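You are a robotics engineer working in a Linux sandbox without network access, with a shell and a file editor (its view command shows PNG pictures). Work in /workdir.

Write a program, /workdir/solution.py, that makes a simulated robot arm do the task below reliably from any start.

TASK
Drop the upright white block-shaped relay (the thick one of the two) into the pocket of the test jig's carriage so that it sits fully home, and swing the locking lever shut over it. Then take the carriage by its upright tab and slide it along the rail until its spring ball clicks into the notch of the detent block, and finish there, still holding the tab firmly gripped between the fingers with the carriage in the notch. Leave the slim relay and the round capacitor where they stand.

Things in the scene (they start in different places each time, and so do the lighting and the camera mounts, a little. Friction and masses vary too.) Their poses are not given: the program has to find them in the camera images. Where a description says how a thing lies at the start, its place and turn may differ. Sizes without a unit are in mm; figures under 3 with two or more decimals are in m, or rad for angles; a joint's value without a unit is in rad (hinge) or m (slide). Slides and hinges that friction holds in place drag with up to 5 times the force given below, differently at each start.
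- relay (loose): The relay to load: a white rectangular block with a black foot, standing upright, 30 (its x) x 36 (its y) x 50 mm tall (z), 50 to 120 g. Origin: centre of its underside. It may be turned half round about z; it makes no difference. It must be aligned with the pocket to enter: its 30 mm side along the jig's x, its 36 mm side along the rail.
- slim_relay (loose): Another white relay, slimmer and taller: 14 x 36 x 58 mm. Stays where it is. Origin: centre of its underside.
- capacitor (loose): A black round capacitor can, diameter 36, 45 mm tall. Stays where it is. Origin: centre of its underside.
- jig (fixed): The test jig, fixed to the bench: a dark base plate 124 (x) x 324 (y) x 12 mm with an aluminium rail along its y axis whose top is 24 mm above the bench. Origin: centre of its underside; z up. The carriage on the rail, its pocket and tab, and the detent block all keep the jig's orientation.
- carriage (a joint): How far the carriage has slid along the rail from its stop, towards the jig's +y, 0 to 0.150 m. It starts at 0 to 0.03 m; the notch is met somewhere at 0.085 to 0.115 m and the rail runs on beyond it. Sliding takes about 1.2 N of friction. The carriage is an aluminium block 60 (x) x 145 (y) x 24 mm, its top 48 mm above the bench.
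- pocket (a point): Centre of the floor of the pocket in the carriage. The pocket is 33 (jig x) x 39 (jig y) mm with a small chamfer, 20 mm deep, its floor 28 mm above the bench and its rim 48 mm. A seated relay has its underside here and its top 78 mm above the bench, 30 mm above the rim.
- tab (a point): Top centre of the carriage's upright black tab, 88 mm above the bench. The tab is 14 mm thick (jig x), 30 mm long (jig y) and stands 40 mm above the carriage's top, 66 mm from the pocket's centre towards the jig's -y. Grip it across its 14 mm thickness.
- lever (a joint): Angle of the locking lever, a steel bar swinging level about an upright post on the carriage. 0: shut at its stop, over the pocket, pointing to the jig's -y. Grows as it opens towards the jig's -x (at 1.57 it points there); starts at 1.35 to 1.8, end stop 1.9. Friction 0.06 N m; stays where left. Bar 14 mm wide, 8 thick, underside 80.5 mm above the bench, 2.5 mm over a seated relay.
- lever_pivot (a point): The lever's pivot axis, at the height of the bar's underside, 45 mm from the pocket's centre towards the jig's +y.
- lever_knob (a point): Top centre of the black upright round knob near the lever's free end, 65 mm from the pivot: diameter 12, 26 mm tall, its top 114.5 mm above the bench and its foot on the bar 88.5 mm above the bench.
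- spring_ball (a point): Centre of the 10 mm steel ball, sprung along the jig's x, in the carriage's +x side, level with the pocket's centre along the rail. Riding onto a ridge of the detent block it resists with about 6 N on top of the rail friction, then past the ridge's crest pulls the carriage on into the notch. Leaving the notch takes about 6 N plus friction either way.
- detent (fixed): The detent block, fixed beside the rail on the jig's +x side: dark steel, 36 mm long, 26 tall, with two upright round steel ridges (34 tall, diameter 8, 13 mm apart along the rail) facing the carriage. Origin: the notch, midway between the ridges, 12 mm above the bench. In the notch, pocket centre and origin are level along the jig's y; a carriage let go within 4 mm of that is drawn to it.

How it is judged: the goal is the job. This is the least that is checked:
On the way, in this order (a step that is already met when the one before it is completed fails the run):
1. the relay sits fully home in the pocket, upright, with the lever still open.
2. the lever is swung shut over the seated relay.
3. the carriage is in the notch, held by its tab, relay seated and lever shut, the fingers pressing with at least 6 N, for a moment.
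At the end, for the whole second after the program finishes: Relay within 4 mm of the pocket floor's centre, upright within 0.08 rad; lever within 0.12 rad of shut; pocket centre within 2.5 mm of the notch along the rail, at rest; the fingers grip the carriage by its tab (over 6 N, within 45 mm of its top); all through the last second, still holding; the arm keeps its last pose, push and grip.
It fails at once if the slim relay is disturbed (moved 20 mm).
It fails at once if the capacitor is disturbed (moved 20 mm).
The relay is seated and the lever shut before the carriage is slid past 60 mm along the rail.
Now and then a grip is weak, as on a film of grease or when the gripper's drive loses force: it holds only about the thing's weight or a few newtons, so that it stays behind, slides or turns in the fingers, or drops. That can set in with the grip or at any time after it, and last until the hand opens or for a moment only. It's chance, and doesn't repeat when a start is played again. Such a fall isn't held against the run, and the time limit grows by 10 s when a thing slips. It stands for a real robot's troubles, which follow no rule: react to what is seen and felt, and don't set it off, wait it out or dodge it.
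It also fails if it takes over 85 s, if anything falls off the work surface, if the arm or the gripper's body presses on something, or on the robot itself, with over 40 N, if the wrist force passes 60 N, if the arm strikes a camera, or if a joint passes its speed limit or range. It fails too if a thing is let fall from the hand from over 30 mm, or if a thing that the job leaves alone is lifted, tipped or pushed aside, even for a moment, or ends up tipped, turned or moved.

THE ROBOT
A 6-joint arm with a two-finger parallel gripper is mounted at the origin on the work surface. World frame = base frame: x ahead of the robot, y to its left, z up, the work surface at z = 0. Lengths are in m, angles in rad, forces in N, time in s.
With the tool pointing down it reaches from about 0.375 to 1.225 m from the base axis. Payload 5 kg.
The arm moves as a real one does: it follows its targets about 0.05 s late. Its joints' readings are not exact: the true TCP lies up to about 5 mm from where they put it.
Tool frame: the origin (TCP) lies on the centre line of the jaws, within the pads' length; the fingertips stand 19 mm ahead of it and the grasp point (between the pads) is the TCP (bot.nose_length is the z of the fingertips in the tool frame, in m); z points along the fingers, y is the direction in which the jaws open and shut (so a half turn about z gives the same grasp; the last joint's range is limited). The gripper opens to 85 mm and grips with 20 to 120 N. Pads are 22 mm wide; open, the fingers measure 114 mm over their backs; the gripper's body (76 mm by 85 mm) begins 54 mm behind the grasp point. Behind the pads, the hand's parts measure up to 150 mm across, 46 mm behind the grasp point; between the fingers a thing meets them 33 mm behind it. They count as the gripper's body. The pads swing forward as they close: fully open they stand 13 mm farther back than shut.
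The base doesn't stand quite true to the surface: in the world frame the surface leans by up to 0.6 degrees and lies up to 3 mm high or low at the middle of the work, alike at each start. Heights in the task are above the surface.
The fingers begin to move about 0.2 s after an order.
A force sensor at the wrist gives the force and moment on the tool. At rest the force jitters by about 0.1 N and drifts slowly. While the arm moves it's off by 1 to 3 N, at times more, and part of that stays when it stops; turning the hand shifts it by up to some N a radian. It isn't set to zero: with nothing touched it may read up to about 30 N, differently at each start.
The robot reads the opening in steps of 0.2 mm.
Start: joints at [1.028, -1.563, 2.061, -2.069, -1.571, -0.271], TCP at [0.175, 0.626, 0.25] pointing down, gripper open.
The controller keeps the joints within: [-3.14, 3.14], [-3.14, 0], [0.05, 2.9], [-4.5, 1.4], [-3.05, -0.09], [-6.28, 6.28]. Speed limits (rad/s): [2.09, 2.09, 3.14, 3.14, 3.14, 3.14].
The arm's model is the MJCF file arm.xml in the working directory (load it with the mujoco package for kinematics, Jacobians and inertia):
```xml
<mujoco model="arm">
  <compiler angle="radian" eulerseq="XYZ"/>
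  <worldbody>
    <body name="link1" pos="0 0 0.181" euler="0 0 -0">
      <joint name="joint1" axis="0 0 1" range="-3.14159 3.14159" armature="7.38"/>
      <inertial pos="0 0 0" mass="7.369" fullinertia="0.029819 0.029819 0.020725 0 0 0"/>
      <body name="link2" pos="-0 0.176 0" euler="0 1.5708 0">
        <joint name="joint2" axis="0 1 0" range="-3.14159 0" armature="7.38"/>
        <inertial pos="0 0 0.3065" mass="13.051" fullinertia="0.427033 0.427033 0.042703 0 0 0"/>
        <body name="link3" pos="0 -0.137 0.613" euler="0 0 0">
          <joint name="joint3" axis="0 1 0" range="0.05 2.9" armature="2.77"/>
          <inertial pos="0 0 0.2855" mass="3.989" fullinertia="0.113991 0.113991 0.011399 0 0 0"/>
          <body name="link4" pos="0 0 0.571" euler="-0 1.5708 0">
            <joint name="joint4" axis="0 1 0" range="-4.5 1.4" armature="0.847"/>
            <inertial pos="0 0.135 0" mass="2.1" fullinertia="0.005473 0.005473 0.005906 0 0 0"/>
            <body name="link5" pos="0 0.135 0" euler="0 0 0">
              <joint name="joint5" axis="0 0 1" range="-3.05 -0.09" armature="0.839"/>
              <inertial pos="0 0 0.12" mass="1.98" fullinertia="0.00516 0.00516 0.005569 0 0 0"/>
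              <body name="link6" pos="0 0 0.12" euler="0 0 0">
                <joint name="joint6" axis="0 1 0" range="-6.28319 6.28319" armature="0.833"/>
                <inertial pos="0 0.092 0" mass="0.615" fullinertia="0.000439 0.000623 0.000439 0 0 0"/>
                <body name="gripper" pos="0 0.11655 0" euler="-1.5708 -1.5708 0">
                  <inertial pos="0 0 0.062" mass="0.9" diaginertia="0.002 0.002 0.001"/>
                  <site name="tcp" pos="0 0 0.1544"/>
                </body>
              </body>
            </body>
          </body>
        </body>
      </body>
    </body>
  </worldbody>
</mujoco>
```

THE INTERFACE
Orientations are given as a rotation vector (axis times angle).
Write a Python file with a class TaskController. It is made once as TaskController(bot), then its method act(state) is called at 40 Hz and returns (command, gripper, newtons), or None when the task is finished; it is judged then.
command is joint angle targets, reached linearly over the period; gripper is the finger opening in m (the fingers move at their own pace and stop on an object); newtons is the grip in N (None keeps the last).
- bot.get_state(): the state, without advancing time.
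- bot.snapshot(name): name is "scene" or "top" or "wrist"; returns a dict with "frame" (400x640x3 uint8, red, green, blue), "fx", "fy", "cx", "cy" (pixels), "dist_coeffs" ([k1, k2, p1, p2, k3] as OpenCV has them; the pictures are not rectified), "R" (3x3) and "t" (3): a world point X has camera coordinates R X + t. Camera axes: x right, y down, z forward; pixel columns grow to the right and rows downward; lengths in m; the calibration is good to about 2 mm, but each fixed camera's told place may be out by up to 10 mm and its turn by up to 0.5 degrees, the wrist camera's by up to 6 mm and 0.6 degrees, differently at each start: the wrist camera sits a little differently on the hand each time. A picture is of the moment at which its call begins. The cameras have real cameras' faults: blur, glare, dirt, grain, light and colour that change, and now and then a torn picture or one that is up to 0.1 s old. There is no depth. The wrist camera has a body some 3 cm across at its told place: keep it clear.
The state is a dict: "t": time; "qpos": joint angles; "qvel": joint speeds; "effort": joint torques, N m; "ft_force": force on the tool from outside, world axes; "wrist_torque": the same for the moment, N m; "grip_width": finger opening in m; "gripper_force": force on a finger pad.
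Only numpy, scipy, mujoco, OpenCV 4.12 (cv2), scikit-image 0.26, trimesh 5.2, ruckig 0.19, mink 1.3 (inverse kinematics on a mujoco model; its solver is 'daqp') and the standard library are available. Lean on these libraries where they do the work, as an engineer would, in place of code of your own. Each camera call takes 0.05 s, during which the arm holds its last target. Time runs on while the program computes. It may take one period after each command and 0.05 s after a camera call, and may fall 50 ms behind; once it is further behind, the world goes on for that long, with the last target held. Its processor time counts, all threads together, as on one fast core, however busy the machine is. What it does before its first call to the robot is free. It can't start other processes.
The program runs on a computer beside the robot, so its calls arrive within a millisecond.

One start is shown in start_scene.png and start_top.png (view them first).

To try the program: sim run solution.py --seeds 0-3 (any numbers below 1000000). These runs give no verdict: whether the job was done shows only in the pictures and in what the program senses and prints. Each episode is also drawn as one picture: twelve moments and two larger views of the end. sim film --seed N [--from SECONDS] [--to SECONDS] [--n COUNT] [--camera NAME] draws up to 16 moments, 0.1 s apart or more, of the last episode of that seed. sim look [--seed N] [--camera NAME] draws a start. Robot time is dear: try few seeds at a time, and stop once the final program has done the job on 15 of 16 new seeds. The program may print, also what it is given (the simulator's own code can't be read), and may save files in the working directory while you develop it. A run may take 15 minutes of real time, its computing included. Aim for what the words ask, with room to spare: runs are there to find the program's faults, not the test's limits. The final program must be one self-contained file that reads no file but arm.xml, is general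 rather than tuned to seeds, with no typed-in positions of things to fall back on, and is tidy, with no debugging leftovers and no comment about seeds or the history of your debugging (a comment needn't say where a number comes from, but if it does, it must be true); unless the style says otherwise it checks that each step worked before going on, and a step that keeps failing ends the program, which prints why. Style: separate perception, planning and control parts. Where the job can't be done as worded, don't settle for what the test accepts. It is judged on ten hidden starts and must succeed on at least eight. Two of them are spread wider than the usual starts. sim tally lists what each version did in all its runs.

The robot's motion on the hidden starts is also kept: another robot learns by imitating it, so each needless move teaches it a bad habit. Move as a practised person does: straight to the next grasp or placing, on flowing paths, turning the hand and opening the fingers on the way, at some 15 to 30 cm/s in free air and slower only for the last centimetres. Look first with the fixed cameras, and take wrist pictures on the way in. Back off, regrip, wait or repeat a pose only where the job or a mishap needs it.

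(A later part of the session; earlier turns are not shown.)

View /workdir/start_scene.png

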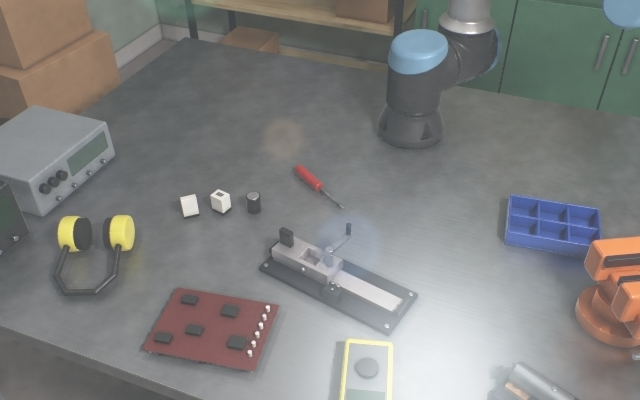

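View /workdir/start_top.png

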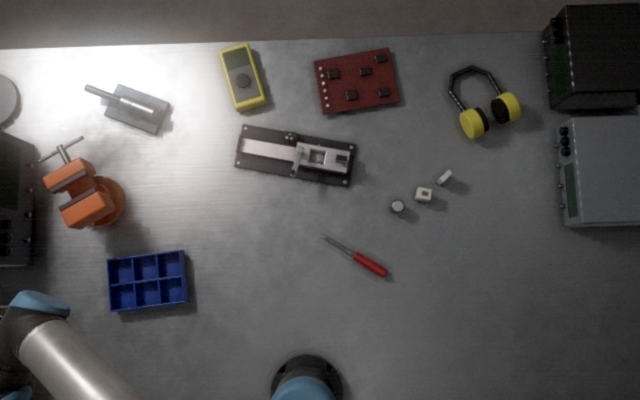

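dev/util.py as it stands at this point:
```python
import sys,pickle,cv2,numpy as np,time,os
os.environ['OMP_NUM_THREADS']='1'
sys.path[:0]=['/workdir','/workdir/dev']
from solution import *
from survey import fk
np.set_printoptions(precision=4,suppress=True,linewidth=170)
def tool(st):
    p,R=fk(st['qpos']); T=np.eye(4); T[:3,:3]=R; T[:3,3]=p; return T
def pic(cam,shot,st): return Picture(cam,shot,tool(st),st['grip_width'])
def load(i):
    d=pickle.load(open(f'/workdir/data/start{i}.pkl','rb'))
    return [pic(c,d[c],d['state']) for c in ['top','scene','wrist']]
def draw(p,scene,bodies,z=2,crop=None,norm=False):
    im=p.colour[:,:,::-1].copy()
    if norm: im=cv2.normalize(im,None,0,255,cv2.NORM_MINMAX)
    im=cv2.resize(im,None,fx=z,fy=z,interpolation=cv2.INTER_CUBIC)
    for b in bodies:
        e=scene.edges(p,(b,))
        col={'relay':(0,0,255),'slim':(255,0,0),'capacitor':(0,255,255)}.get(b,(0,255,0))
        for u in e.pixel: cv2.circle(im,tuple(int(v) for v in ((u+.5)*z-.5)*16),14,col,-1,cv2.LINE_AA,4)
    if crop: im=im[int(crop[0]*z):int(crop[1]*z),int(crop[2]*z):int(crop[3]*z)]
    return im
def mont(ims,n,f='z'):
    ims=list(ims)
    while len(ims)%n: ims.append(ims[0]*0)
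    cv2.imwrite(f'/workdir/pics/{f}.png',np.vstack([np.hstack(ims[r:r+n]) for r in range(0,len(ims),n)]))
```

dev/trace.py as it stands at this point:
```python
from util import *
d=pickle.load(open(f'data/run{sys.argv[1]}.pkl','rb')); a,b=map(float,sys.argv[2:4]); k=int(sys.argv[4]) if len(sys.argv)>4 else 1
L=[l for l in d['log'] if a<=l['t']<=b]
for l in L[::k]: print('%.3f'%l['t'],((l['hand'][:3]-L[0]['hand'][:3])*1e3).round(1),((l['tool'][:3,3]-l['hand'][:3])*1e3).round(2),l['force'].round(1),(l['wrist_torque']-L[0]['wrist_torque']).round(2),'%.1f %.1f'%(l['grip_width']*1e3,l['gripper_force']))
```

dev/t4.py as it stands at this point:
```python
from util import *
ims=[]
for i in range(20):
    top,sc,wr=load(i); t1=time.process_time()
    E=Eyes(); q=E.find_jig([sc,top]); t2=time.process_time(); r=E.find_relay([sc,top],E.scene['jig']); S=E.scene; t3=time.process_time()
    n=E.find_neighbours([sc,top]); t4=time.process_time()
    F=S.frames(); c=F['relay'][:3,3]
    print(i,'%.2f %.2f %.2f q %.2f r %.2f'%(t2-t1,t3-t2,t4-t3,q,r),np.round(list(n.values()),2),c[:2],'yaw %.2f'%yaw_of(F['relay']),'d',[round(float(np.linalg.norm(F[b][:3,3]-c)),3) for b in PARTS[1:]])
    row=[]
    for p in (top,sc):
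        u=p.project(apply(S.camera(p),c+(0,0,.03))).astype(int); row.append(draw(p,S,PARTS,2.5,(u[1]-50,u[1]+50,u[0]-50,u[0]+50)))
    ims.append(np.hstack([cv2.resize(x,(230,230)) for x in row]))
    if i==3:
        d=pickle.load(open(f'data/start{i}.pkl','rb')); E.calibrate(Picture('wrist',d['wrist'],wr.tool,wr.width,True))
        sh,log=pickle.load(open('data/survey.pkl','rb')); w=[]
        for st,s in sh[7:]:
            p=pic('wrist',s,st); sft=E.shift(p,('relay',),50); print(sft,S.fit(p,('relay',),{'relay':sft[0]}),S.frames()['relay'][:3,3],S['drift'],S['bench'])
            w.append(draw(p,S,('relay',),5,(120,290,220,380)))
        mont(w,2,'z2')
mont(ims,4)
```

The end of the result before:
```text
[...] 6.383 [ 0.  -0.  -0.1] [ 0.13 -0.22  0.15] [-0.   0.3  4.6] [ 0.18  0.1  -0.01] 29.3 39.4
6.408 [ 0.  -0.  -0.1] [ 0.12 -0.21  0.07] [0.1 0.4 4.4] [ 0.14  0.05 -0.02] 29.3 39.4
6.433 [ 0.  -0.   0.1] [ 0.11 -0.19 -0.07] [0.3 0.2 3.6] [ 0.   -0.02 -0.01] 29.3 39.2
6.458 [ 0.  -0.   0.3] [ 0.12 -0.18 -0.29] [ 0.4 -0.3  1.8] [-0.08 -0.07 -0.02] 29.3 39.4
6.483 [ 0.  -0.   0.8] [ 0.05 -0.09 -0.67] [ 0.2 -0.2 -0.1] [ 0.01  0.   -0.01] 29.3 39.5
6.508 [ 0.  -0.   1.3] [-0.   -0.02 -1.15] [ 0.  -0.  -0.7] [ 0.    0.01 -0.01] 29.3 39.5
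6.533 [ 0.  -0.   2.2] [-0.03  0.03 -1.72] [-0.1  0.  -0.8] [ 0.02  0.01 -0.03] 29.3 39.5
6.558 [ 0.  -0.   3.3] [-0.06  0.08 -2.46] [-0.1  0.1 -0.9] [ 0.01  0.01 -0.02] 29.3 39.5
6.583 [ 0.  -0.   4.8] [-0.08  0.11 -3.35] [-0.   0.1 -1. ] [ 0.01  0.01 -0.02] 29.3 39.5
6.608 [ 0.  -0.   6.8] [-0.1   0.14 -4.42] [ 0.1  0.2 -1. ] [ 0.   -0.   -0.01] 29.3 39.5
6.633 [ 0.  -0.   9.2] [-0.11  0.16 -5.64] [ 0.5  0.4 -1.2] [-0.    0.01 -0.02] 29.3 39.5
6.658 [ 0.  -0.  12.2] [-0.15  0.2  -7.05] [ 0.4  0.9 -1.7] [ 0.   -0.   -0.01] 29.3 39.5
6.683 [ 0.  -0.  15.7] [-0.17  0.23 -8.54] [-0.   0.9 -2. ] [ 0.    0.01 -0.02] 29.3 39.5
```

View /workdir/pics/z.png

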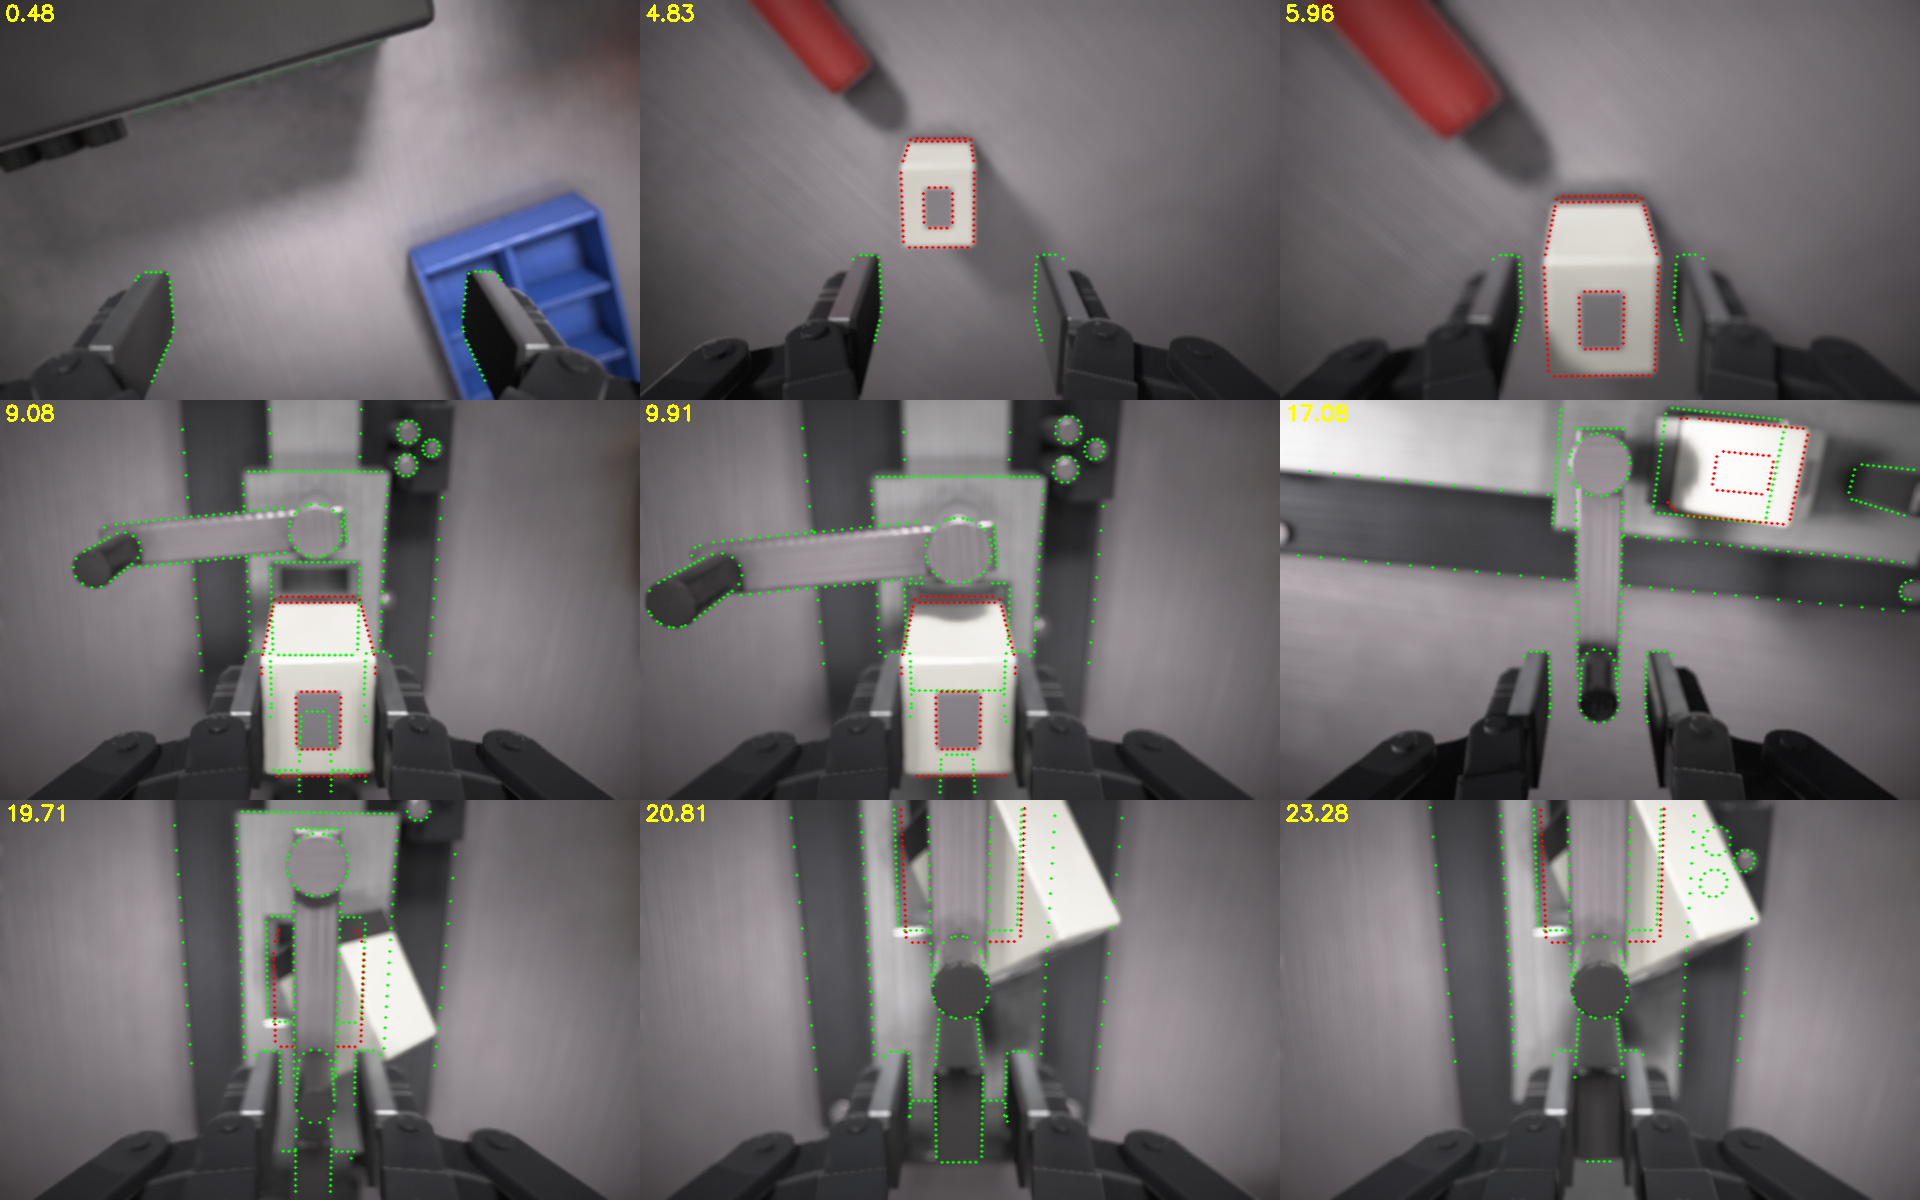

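```bash
cd /workdir; export OMP_NUM_THREADS=1; python - <<'E'
import sys; sys.path.insert(0,'dev')
from util import *
d=pickle.load(open('data/run3.pkl','rb')); L=d['log']
t=np.array([l['t'] for l in L]); F=np.array([l['ft_force'] for l in L]); M=np.array([l['wrist_torque'] for l in L]); P=np.array([l['tool'][:3,3] for l in L])
def w(a,b): 
    m=(t>a)&(t<b); return F[m].mean(0),M[m].mean(0),P[m].mean(0)
F0,M0,P0=w(10.1,10.35)
for a in np.arange(10.4,15,.44):
    f,m,p=w(a,a+.44); f=f-F0;m=m-M0
    print('%.1f'%a,f.round(2),m.round(3),((p-P0)*1e3).round(2),[(round((-h*f[0]-m[1])/f[2]*1e3,1),round((m[0]-h*f[1])/f[2]*1e3,1)) for h in (.046,.2)])
# sensor lever from knob / tab contact
for (a,b),(c,e) in [((17.1,17.2),(19.38,19.45)),((20.8,20.95),(23.1,23.3))]:
    f0,m0,_=w(a,b); f,m,_=w(c,e); print(f-f0,m-m0)
ims=[]
for s in [s for s in d['shots'] if s['cam']=='wrist'][2:5]:
    S=Scene(); S.__dict__.update(s['after']); p=pic(s['cam'],s['shot'],s['st']); print(S['wrist'],S['bench'],S['drift'],S.spread('wrist'))
    ims.append(draw(p,S,JIG+PADS+('relay',),3,(60,400,215,415)))
mont(ims,3)
E
python dev/trace.py 3 21.1 23.3 2;  python dev/trace.py 3 17.1 19.5 3
```

View /workdir/pics/z.png

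```text
10.4 [-1.05 -0.16  8.3 ] [0.079 0.31  0.015] [ 0.33 -0.06 -2.77] [(np.float64(-31.5), np.float64(10.4)), (np.float64(-11.9), np.float64(13.3))]
10.8 [-0.99 -0.38  8.29] [0.006 0.338 0.024] [ 0.23 -0.09 -2.78] [(np.float64(-35.3), np.float64(2.8)), (np.float64(-16.8), np.float64(9.8))]
11.3 [-1.3  -0.24  8.09] [0.036 0.404 0.024] [-0.02 -0.1  -2.78] [(np.float64(-42.6), np.float64(5.7)), (np.float64(-17.9), np.float64(10.2))]
11.7 [-0.91 -0.22  7.41] [0.034 0.327 0.018] [-0.26 -0.11 -2.76] [(np.float64(-38.6), np.float64(5.9)), (np.float64(-19.7), np.float64(10.4))]
12.2 [-1.01 -0.3   7.66] [0.031 0.345 0.02 ] [-0.49 -0.12 -2.76] [(np.float64(-38.9), np.float64(5.8)), (np.float64(-18.6), np.float64(11.8))]
12.6 [-1.01 -0.3   7.73] [0.008 0.35  0.02 ] [-0.72 -0.14 -2.76] [(np.float64(-39.2), np.float64(2.8)), (np.float64(-19.2), np.float64(8.7))]
13.0 [-1.23 -0.43  8.06] [0.005 0.402 0.025] [-0.92 -0.15 -2.77] [(np.float64(-42.9), np.float64(3.0)), (np.float64(-19.4), np.float64(11.1))]
13.5 [-1.19 -0.39  8.52] [0.034 0.392 0.021] [-1.11 -0.17 -2.79] [(np.float64(-39.5), np.float64(6.1)), (np.float64(-18.0), np.float64(13.1))]
13.9 [-0.92 -0.19  8.23] [0.035 0.271 0.024] [-1.24 -0.18 -2.79] [(np.float64(-27.8), np.float64(5.4)), (np.float64(-10.7), np.float64(9.0))]
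14.4 [-0.05 -0.16  8.02] [0.06  0.024 0.023] [-1.34 -0.19 -2.79] [(np.float64(-2.7), np.float64(8.3)), (np.float64(-1.6), np.float64(11.4))]
14.8 [-0.48 -0.24  7.87] [0.054 0.109 0.024] [-1.41 -0.2  -2.88] [(np.float64(-11.1), np.float64(8.3)), (np.float64(-1.7), np.float64(13.0))]
[-12.8308  -4.3715  13.0607] [-1.2949  3.5265  0.0312]
[  2.3322 -11.2444  -2.1725] [-3.1039 -0.333   0.06  ]
[ 0.0007  0.0011 -0.0025 -0.0001 -0.0073 -0.001 ] [-0.0011  0.0052 -0.0012] [-0.0002  0.0007 -0.0025] [0.0006 0.0006 0.0003 0.0039 0.0037 0.0028]
[ 0.0007  0.001  -0.0025 -0.0012 -0.0072 -0.0013] [-0.0007  0.0086 -0.0026] [-0.001  -0.0012 -0.0004] [0.0005 0.0005 0.0003 0.0034 0.0031 0.0023]
[ 0.0007  0.0011 -0.0025 -0.0007 -0.0071 -0.0014] [-0.0007  0.0092 -0.0024] [-0.0009 -0.0013 -0.0004] [0.0005 0.0004 0.0003 0.0029 0.0027 0.0022]
21.108 [0. 0. 0.] [0.13 0.   0.13] [-5.2 -0.5 16.5] [0. 0. 0.] 12.8 63.2
21.158 [-0. -0. -0.] [0.13 0.01 0.15] [-2.3  0.6  6.4] [ 0.21 -0.76 -0.02] 12.8 61.9
21.208 [-0.   0.1  0. ] [ 0.11 -0.06  0.12] [-0.3  0.8  3.9] [ 0.22 -1.12 -0.01] 12.8 61.7
21.258 [-0.1  0.5  0. ] [ 0.13 -0.47  0.14] [-0.   0.2  3.1] [-0.09 -1.21  0.01] 12.8 61.6
21.308 [-0.1  1.9  0. ] [ 0.2  -1.67  0.12] [-0.3 -4.6  2.4] [-1.79 -1.15  0.01] 12.8 61.6
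21.358 [-0.3  4.5  0.1] [ 0.35 -3.56  0.13] [-0.7 -6.8  1.7] [-1.82 -1.08  0.01] 12.8 61.6
21.408 [-0.5  8.6  0.1] [ 0.43 -5.55  0.09] [-1.1 -7.1  2.6] [-1.88 -1.    0.01] 12.8 61.6
21.458 [-0.8 13.7  0.2] [ 0.56 -7.28  0.09] [-1.1 -6.7  2.6] [-1.87 -1.    0.04] 12.8 61.6
21.508 [-1.2 19.5  0.2] [ 0.6  -8.4   0.06] [-0.1 -6.5  2.4] [-1.83 -1.1   0.03] 12.8 61.6
21.558 [-1.5 25.5  0.3] [ 0.63 -8.85  0.06] [-0.8 -6.3  1.7] [-1.76 -1.23  0.  ] 12.8 61.4
21.608 [-1.8 31.4  0.3] [ 0.62 -8.87  0.03] [ 0.2 -6.2  1.5] [-1.71 -1.37 -0.01] 12.8 61.3
21.658 [-2.2 37.2  0.4] [ 0.63 -8.62  0.05] [ 0.6 -6.2  0.8] [-1.66 -1.49 -0.01] 12.8 61.2
21.708 [-2.5 42.4  0.4] [ 0.59 -7.91  0.03] [ 1.5 -5.6  0.7] [-1.6  -1.62 -0.01] 12.8 61.1
21.758 [-2.7 46.6  0.5] [ 0.51 -6.63  0.04] [ 2.3 -5.1 -0. ] [-1.5  -1.76 -0.02] 12.8 61.0
21.808 [-2.9 49.5  0.5] [ 0.42 -4.96  0.06] [ 2.6 -4.9 -1. ] [-1.43 -1.9  -0.03] 12.8 61.0
21.858 [-3.  51.4  0.5] [ 0.3  -3.3   0.06] [ 2.9 -4.9 -1.2] [-1.39 -1.96 -0.03] 12.8 60.9
21.908 [-3.1 52.5  0.5] [ 0.25 -2.09  0.06] [ 3.  -4.4 -1.6] [-1.41 -1.96 -0.05] 12.8 61.0
21.958 [-3.1 53.3  0.5] [ 0.22 -1.45  0.07] [ 2.3 -5.  -1. ] [-1.47 -1.92 -0.03] 12.8 61.0
22.008 [-3.2 54.1  0.5] [ 0.23 -1.3   0.09] [ 2.3 -5.4 -1.1] [-1.54 -1.85 -0.  ] 12.8 61.0
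22.058 [-3.2 54.8  0.5] [ 0.2  -1.33  0.07] [ 2.2 -5.5 -1.2] [-1.58 -1.82  0.01] 12.8 61.0
22.108 [-3.2 55.6  0.5] [ 0.2  -1.36  0.06] [ 2.3 -6.  -1. ] [-1.58 -1.82  0.02] 12.8 61.0
22.158 [-3.3 56.3  0.5] [ 0.23 -1.42  0.09] [ 1.9 -8.9 -1.2] [-3.3  -1.72 -0.01] 12.8 61.1
22.208 [-3.3 57.1  0.5] [ 0.24 -1.69  0.09] [  1.9 -12.6  -1.6] [-3.33 -1.76 -0.01] 12.8 61.0
22.258 [-3.4 57.8  0.6] [ 0.24 -1.72  0.07] [  1.6 -11.5  -1.2] [-3.1  -1.72  0.01] 12.8 61.0
22.308 [-3.4 58.6  0.6] [ 0.27 -1.72  0.1 ] [  1.5 -10.5  -1. ] [-2.88 -1.75  0.02] 12.8 61.0
22.358 [-3.5 59.3  0.6] [ 0.27 -1.68  0.1 ] [ 1.3 -9.6 -1.1] [-2.67 -1.75 -0.02] 12.8 61.0
22.408 [-3.5 60.1  0.6] [ 0.23 -1.62  0.05] [ 1.7 -9.  -1.1] [-2.49 -1.77 -0.02] 12.8 61.0
22.458 [-3.5 60.8  0.6] [ 0.25 -1.6   0.08] [ 1.7 -8.4 -0.8] [-2.29 -1.79 -0.04] 12.8 61.0
22.508 [-3.6 61.6  0.6] [ 0.25 -1.56  0.08] [ 1.7 -7.8 -0.7] [-2.1  -1.8  -0.04] 12.8 61.0
22.558 [-3.6 62.3  0.6] [ 0.23 -1.53  0.07] [ 2.4 -7.3 -1.1] [-1.92 -1.82 -0.02] 12.8 61.0
22.608 [-3.7 63.1  0.6] [ 0.23 -1.47  0.07] [ 2.4 -6.6 -0.9] [-1.71 -1.83 -0.03] 12.8 61.0
22.658 [-3.7 63.8  0.6] [ 0.24 -1.44  0.08] [ 2.5 -5.7 -0.8] [-1.54 -1.86 -0.03] 12.8 61.0
22.708 [-3.8 64.6  0.6] [ 0.24 -1.41  0.07] [ 2.5 -5.2 -0.7] [-1.36 -1.88 -0.02] 12.8 61.0
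22.758 [-3.8 65.3  0.6] [ 0.22 -1.38  0.07] [ 2.8 -4.1 -1. ] [-1.18 -1.9  -0.01] 12.8 61.0
22.808 [-3.8 66.1  0.6] [ 0.22 -1.3   0.05] [ 2.8 -3.7 -1.1] [-1.   -1.93 -0.  ] 12.8 61.0
22.858 [-3.9 66.8  0.6] [ 0.21 -1.27  0.07] [ 2.9 -3.1 -1.3] [-0.82 -1.96 -0.02] 12.8 61.0
22.908 [-3.9 67.6  0.6] [ 0.22 -1.24  0.06] [ 2.7 -2.2 -1.2] [-0.64 -1.97 -0.01] 12.8 61.0
22.958 [-4.  68.3  0.7] [ 0.2  -1.18  0.03] [ 3.  -1.8 -0.8] [-0.46 -2.   -0.02] 12.8 61.0
23.008 [-4.  68.9  0.7] [ 0.19 -1.03  0.05] [ 3.4 -1.  -1.3] [-0.28 -2.03 -0.01] 12.8 61.0
23.058 [-4.  69.4  0.7] [ 0.19 -1.06  0.05] [ 2.8 -9.1 -1.8] [-3.12 -1.95 -0.  ] 12.8 61.0
23.108 [-4.1 69.7  0.7] [ 0.22 -1.12  0.08] [  2.6 -11.8  -2.3] [-3.2  -1.96 -0.01] 12.8 60.9
23.158 [-4.1 69.9  0.7] [ 0.19 -0.91  0.06] [  2.5 -11.3  -2. ] [-3.06 -1.92 -0.  ] 12.8 60.9
23.208 [-4.1 69.9  0.7] [ 0.2  -0.76  0.06] [  2.5 -11.   -1.6] [-3.01 -1.92  0.  ] 12.8 61.0
23.258 [-4.1 70.   0.7] [ 0.19 -0.67  0.07] [  2.5 -10.7  -1.8] [-2.98 -1.9   0.01] 12.8 61.0
17.158 [0. 0. 0.] [-0.02 -0.   -0.03] [0.1 0.1 0.1] [0. 0. 0.] 30.0 0.0
17.233 [0. 0. 0.] [ 0.02 -0.    0.02] [ 0.2 -0.2  0.2] [-0.   -0.01  0.01] 30.0 0.0
17.308 [0. 0. 0.] [ 0.01 -0.   -0.01] [ 0.1 -0.  -0. ] [ 0.   -0.01  0.02] 20.4 0.0
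17.383 [0. 0. 0.] [ 0.01 -0.03  0.01] [-1.8 -0.8  3. ] [-0.31  1.    0.01] 9.9 52.9
17.458 [0. 0. 0.] [ 0.01 -0.04  0.08] [-2.8 -0.9  4.3] [-0.22  0.74  0.01] 9.9 53.6
17.533 [ 0.2 -0.6 -0. ] [-0.16  0.53  0.07] [-2.7 -0.7  4. ] [-0.1   0.74  0.01] 9.9 53.4
17.608 [ 1.2 -4.2 -0. ] [-0.99  3.39  0.08] [-5.   3.   5.6] [ 0.67  1.44 -0.  ] 9.9 53.6
17.683 [  3.1 -10.5  -0.1] [-2.12  5.99  0.01] [-10.2   1.1  11. ] [0.35 3.3  0.01] 9.9 54.3
17.758 [  5.7 -17.1  -0.1] [-2.96  6.31 -0.08] [-14.5  -0.7  15.2] [-0.31  4.37  0.04] 9.9 54.7
17.833 [  8.9 -23.3  -0.2] [-3.64  5.86 -0.06] [-17.   -1.7  16. ] [-0.8   4.51  0.04] 9.9 54.7
17.908 [ 12.8 -29.2  -0.2] [-4.25  5.38 -0.04] [-17.5  -4.5  14.8] [-1.3   4.51  0.05] 9.9 54.7
17.983 [ 17.4 -34.5  -0.3] [-4.75  4.83 -0.02] [-16.2  -6.6  15.2] [-1.78  4.44  0.07] 9.9 54.7
18.058 [ 22.4 -39.4  -0.3] [-5.2   4.28  0.02] [-14.2  -6.8  14.2] [-1.79  3.82  0.06] 9.9 54.5
18.133 [ 28.  -43.7  -0.4] [-5.58  3.71  0.06] [-12.6  -7.2  11.9] [-1.75  3.31  0.07] 9.9 54.3
18.208 [ 34.  -47.4  -0.4] [-5.88  3.11  0.1 ] [-9.5 -6.9 11. ] [-1.73  2.89  0.09] 9.9 54.2
18.283 [ 40.4 -50.4  -0.4] [-6.16  2.45  0.05] [-8.1 -5.2  8.7] [-1.71  2.49  0.06] 9.9 54.0
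18.358 [ 47.  -52.6  -0.4] [-6.42  1.79  0.05] [-8.1 -4.6  8.6] [-1.7   2.19  0.06] 9.9 53.9
18.433 [ 53.9 -54.2  -0.4] [-6.61  1.1   0.08] [-10.8  -4.7  11.2] [-1.71  2.48  0.05] 9.9 54.2
18.508 [ 60.1 -55.   -0.4] [-6.15  0.43  0.01] [-15.2  -4.9  17.4] [-1.53  5.    0.03] 9.9 55.3
18.583 [ 63.4 -55.2  -0.4] [-3.39 -0.02  0.18] [-13.2  -3.4  14. ] [-1.09  3.19  0.06] 9.9 54.4
18.658 [ 63.9 -55.3  -0.4] [-0.46 -0.21  0.18] [-4.5 -1.6  5.8] [-0.68  1.34  0.08] 9.9 53.7
18.733 [ 64.3 -55.3  -0.6] [-0.24 -0.21  0.26] [-5.1 -2.2  7.2] [-0.89  1.45  0.09] 9.9 53.9
18.808 [ 64.9 -55.3  -0.6] [-0.4  -0.22  0.24] [-5.3 -2.5  8.4] [-0.88  1.41  0.07] 9.9 54.0
18.883 [ 65.4 -55.3  -0.6] [-0.41 -0.22  0.27] [-4.8 -2.2  7.7] [-0.87  1.33  0.06] 9.9 53.9
18.958 [ 66.  -55.2  -0.6] [-0.42 -0.21  0.28] [-4.7 -2.5  7.9] [-0.87  1.33  0.06] 9.9 53.9
19.033 [ 66.6 -55.2  -0.6] [-0.41 -0.23  0.28] [-4.9 -2.5  7.8] [-0.85  1.3   0.07] 9.9 53.9
19.108 [ 67.2 -55.2  -0.6] [-0.42 -0.24  0.27] [-4.8 -2.5  7.6] [-0.87  1.3   0.06] 9.9 53.9
19.183 [ 67.8 -55.2  -0.6] [-0.41 -0.22  0.28] [-4.8 -2.7  7.4] [-0.86  1.28  0.07] 9.9 53.9
19.258 [ 68.4 -55.2  -0.6] [-0.39 -0.26  0.29] [-4.9 -2.6  7.7] [-0.84  1.28  0.06] 9.9 53.9
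19.333 [ 69.  -55.1  -0.6] [-0.41 -0.24  0.26] [-5.4 -2.7  7.7] [-0.9   1.71  0.06] 9.9 53.9
19.408 [ 69.3 -55.1  -0.6] [-0.47 -0.26  0.16] [-11.7  -4.2  12.3] [-1.3   3.54  0.03] 9.9 54.5
19.483 [ 69.3 -55.1  -0.6] [-0.34 -0.25  0.08] [-15.4  -4.6  15.5] [-1.41  4.31  0.01] 9.9 54.8
```

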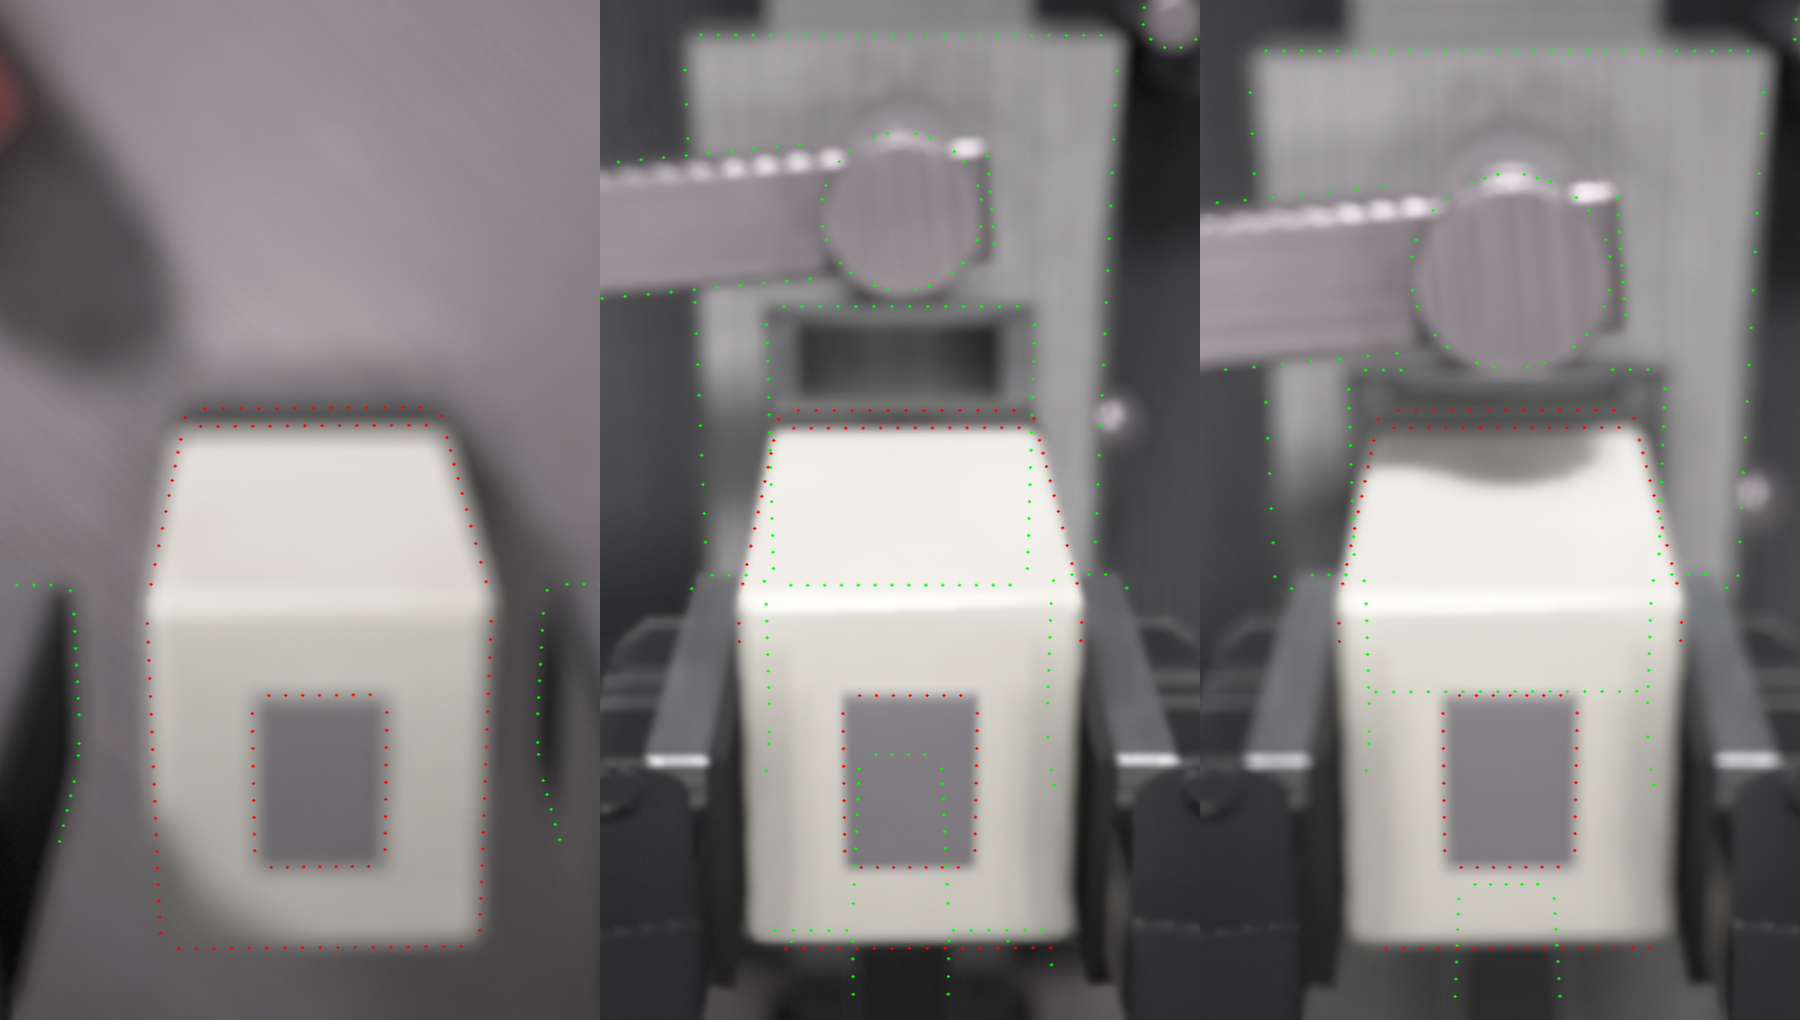

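```bash
cd /workdir; export OMP_NUM_THREADS=1; python - <<'E'
import sys; sys.path.insert(0,'dev')
from util import *
d=pickle.load(open('data/run3.pkl','rb'))
W=[s for s in d['shots'] if s['cam']=='wrist']
a=cv2.resize(W[5]['shot']['frame'][0:160,350:560,::-1],None,fx=4.5,fy=4.5,interpolation=cv2.INTER_CUBIC)
b=cv2.resize(W[6]['shot']['frame'][100:260,260:470,::-1],None,fx=4.5,fy=4.5,interpolation=cv2.INTER_CUBIC)
mont([a,b],2)
for s in W[1:5]:
    g=s['shot']['frame'].mean(2); c=300 if s is W[1] else 320; r=125 if s is W[1] else 182
    print(r,g[r:r+28,c-8:c+8].mean(1).round(0))
E
sim film --seed 3 --from 4.5 --to 10.6 --n 6 --camera wrist
```

View /workdir/pics/z.png

```text
125 [140. 139. 138. 136. 135. 133. 132. 130. 127. 124. 118. 112. 107. 110. 118. 131. 147. 162. 176. 189. 198. 205. 208. 210. 211. 212. 212. 213.]
182 [138. 135. 133. 130. 128. 126. 124. 121. 117. 112. 108. 103.  99.  95.  90.  86.  87.  96. 108. 124. 139. 154. 167. 178. 188. 198. 208. 215.]
182 [ 77.  80.  81.  83.  85.  87.  90.  94.  97. 102. 107. 111. 113. 111. 105.  97.  90.  86.  91. 113. 144. 174. 202. 222. 231. 235. 236. 236.]
182 [138. 136. 134. 130. 121. 111. 100.  96.  92.  88.  85.  84.  83.  85.  86.  86.  85.  82.  83.  87.  93.  99. 105. 113. 119. 124. 127. 129.]
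picture: /workdir/pics/part_0_3.png
```

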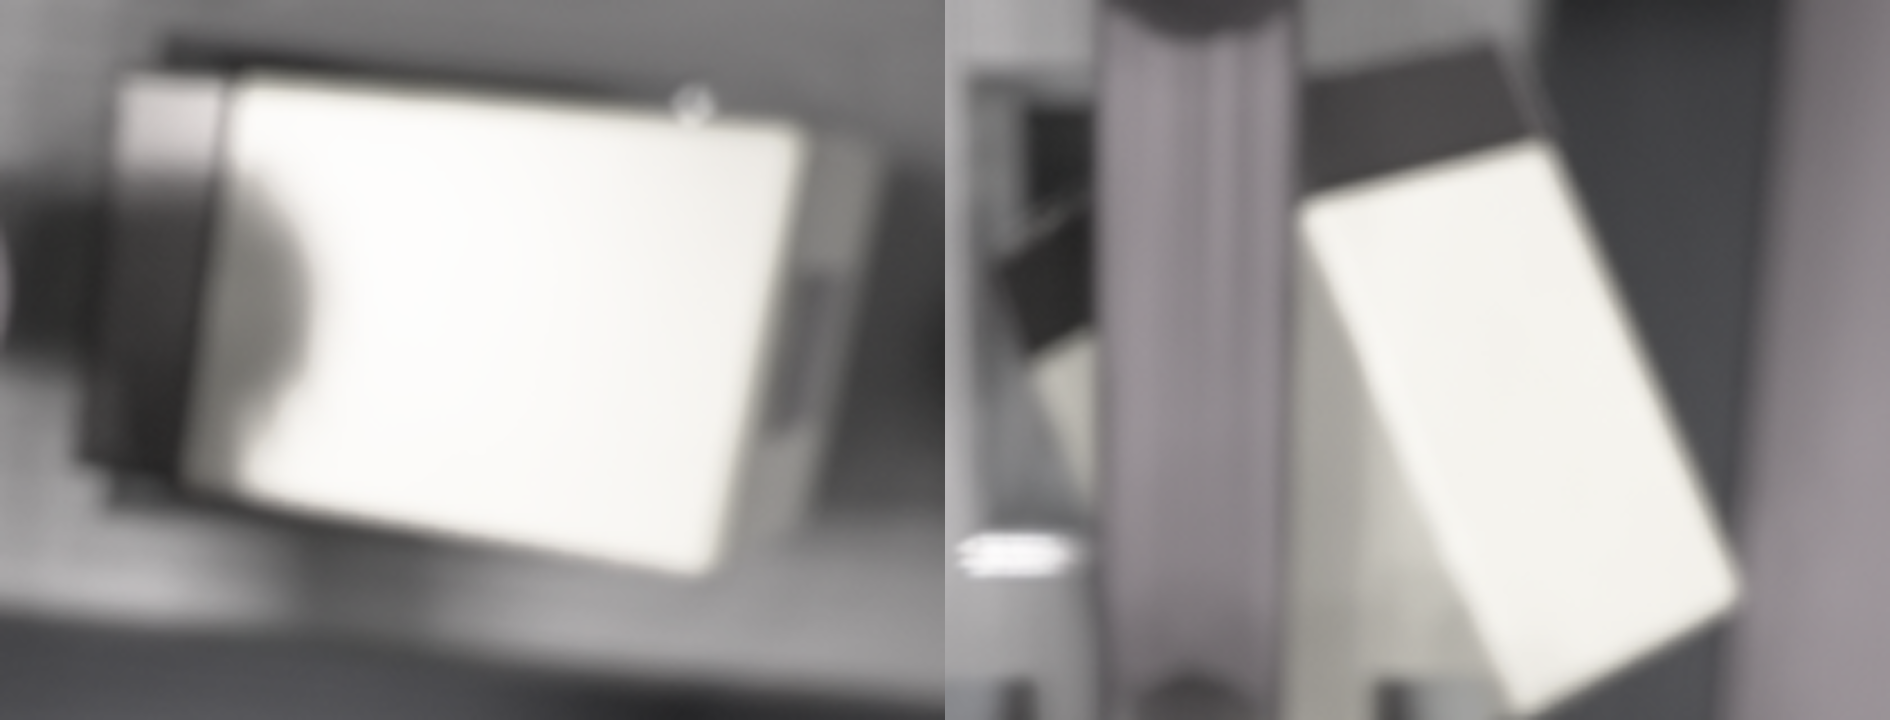

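View /workdir/pics/part_0_3.png

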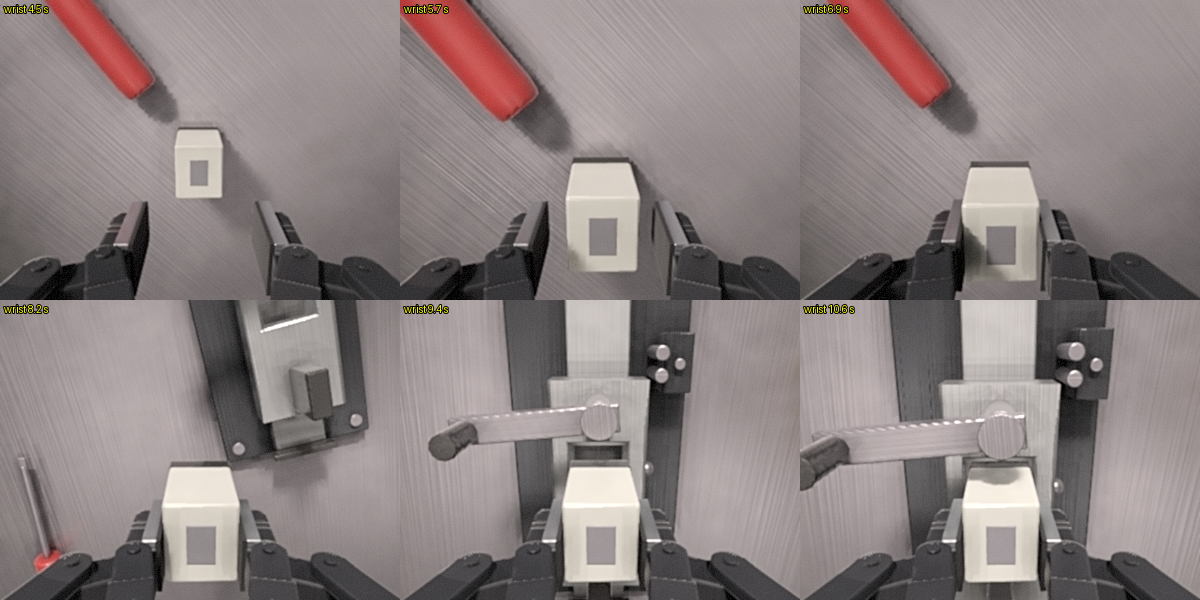

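```bash
cd /workdir; export OMP_NUM_THREADS=1; cat > dev/t5.py <<'E'
from util import *
from scipy.optimize import least_squares
d=pickle.load(open('data/run3.pkl','rb')); W=[s for s in d['shots'] if s['cam']=='wrist']
sh,_=pickle.load(open('data/survey.pkl','rb'))
P=[pic('wrist',s['shot'],s['st']) for s in W[1:3]]+[pic('wrist',s,st) for st,s in sh[7:]]
S=Scene(); S.__dict__.update(W[2]['after']); m0=S.mean.copy()
def bev(h,z,b):
    pts=[]
    for sx in(-1,1):
        for sy in(-1,1):
            for zz,sz in((z[0],1),(z[1],-1)):
                pts+=[(sx*h[0],sy*(h[1]-b),zz+sz*b),(sx*(h[0]-b),sy*h[1],zz+sz*b),(sx*(h[0]-b),sy*(h[1]-b),zz)]
    return np.array(pts)
def shapes(t): return [bev((15-t[5],18-t[5]),(t[0],50),t[1]),np.array([(a*t[2],b*t[3],t[4]) for a in(-1,1) for b in(-1,1)])]
th=np.array([8,.8,6,9,50.2,0]); data=[]
for k,p in enumerate(P):
    for j,c in enumerate(shapes(th)):
        SHAPES['relay']=[Solid(c,(BRIGHT,DARK)[j])]
        e=S.edges(p,('relay',)); o,c=p.offsets(e,5); m=c>.5; data.append((p,j,(e.pixel+o[:,None]*e.normal)[m]))
idx=np.r_[np.arange(len(m0))[S.at['relay']][[0,1,5]],np.arange(len(m0))[S.at['bench']][:1]]
def res(x):
    S.mean=m0.copy(); S.mean[idx]+=x[6:10]; S['wrist']=S['wrist']+x[10:16]; sp=shapes(x[:6]); r=[]
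    for p,j,u in data:
        T=S.seen_by(p,['relay'])['relay']; px=p.project(apply(T,sp[j]*MM)); h=px[cv2.convexHull(px.astype('f'),returnPoints=False).ravel()]
        dd=np.roll(h,-1,0)-h; n=dd[:,::-1]*(1,-1); n/=np.linalg.norm(n,axis=1)[:,None]
        r.append((u@n.T-(n*h).sum(1)).max(1))
    r.append(x[10:16]/[.0003,.0003,.0003,.001,.001,.001]); r.append([(x[4]-50.2)/.3])
    return np.concatenate(r)
o=least_squares(res,np.r_[th,np.zeros(10)],loss='cauchy',f_scale=.5,x_scale='jac'); print(o.x,np.median(abs(o.fun)))
E
python dev/t5.py
```

```text
[ 8.124   0.4156  5.6117  8.4844 51.0255  0.28    0.0003  0.0007 -0.0154 -0.0093 -0.     -0.     -0.0123 -0.0126 -0.     -0.01  ] 0.29934407450400613
```

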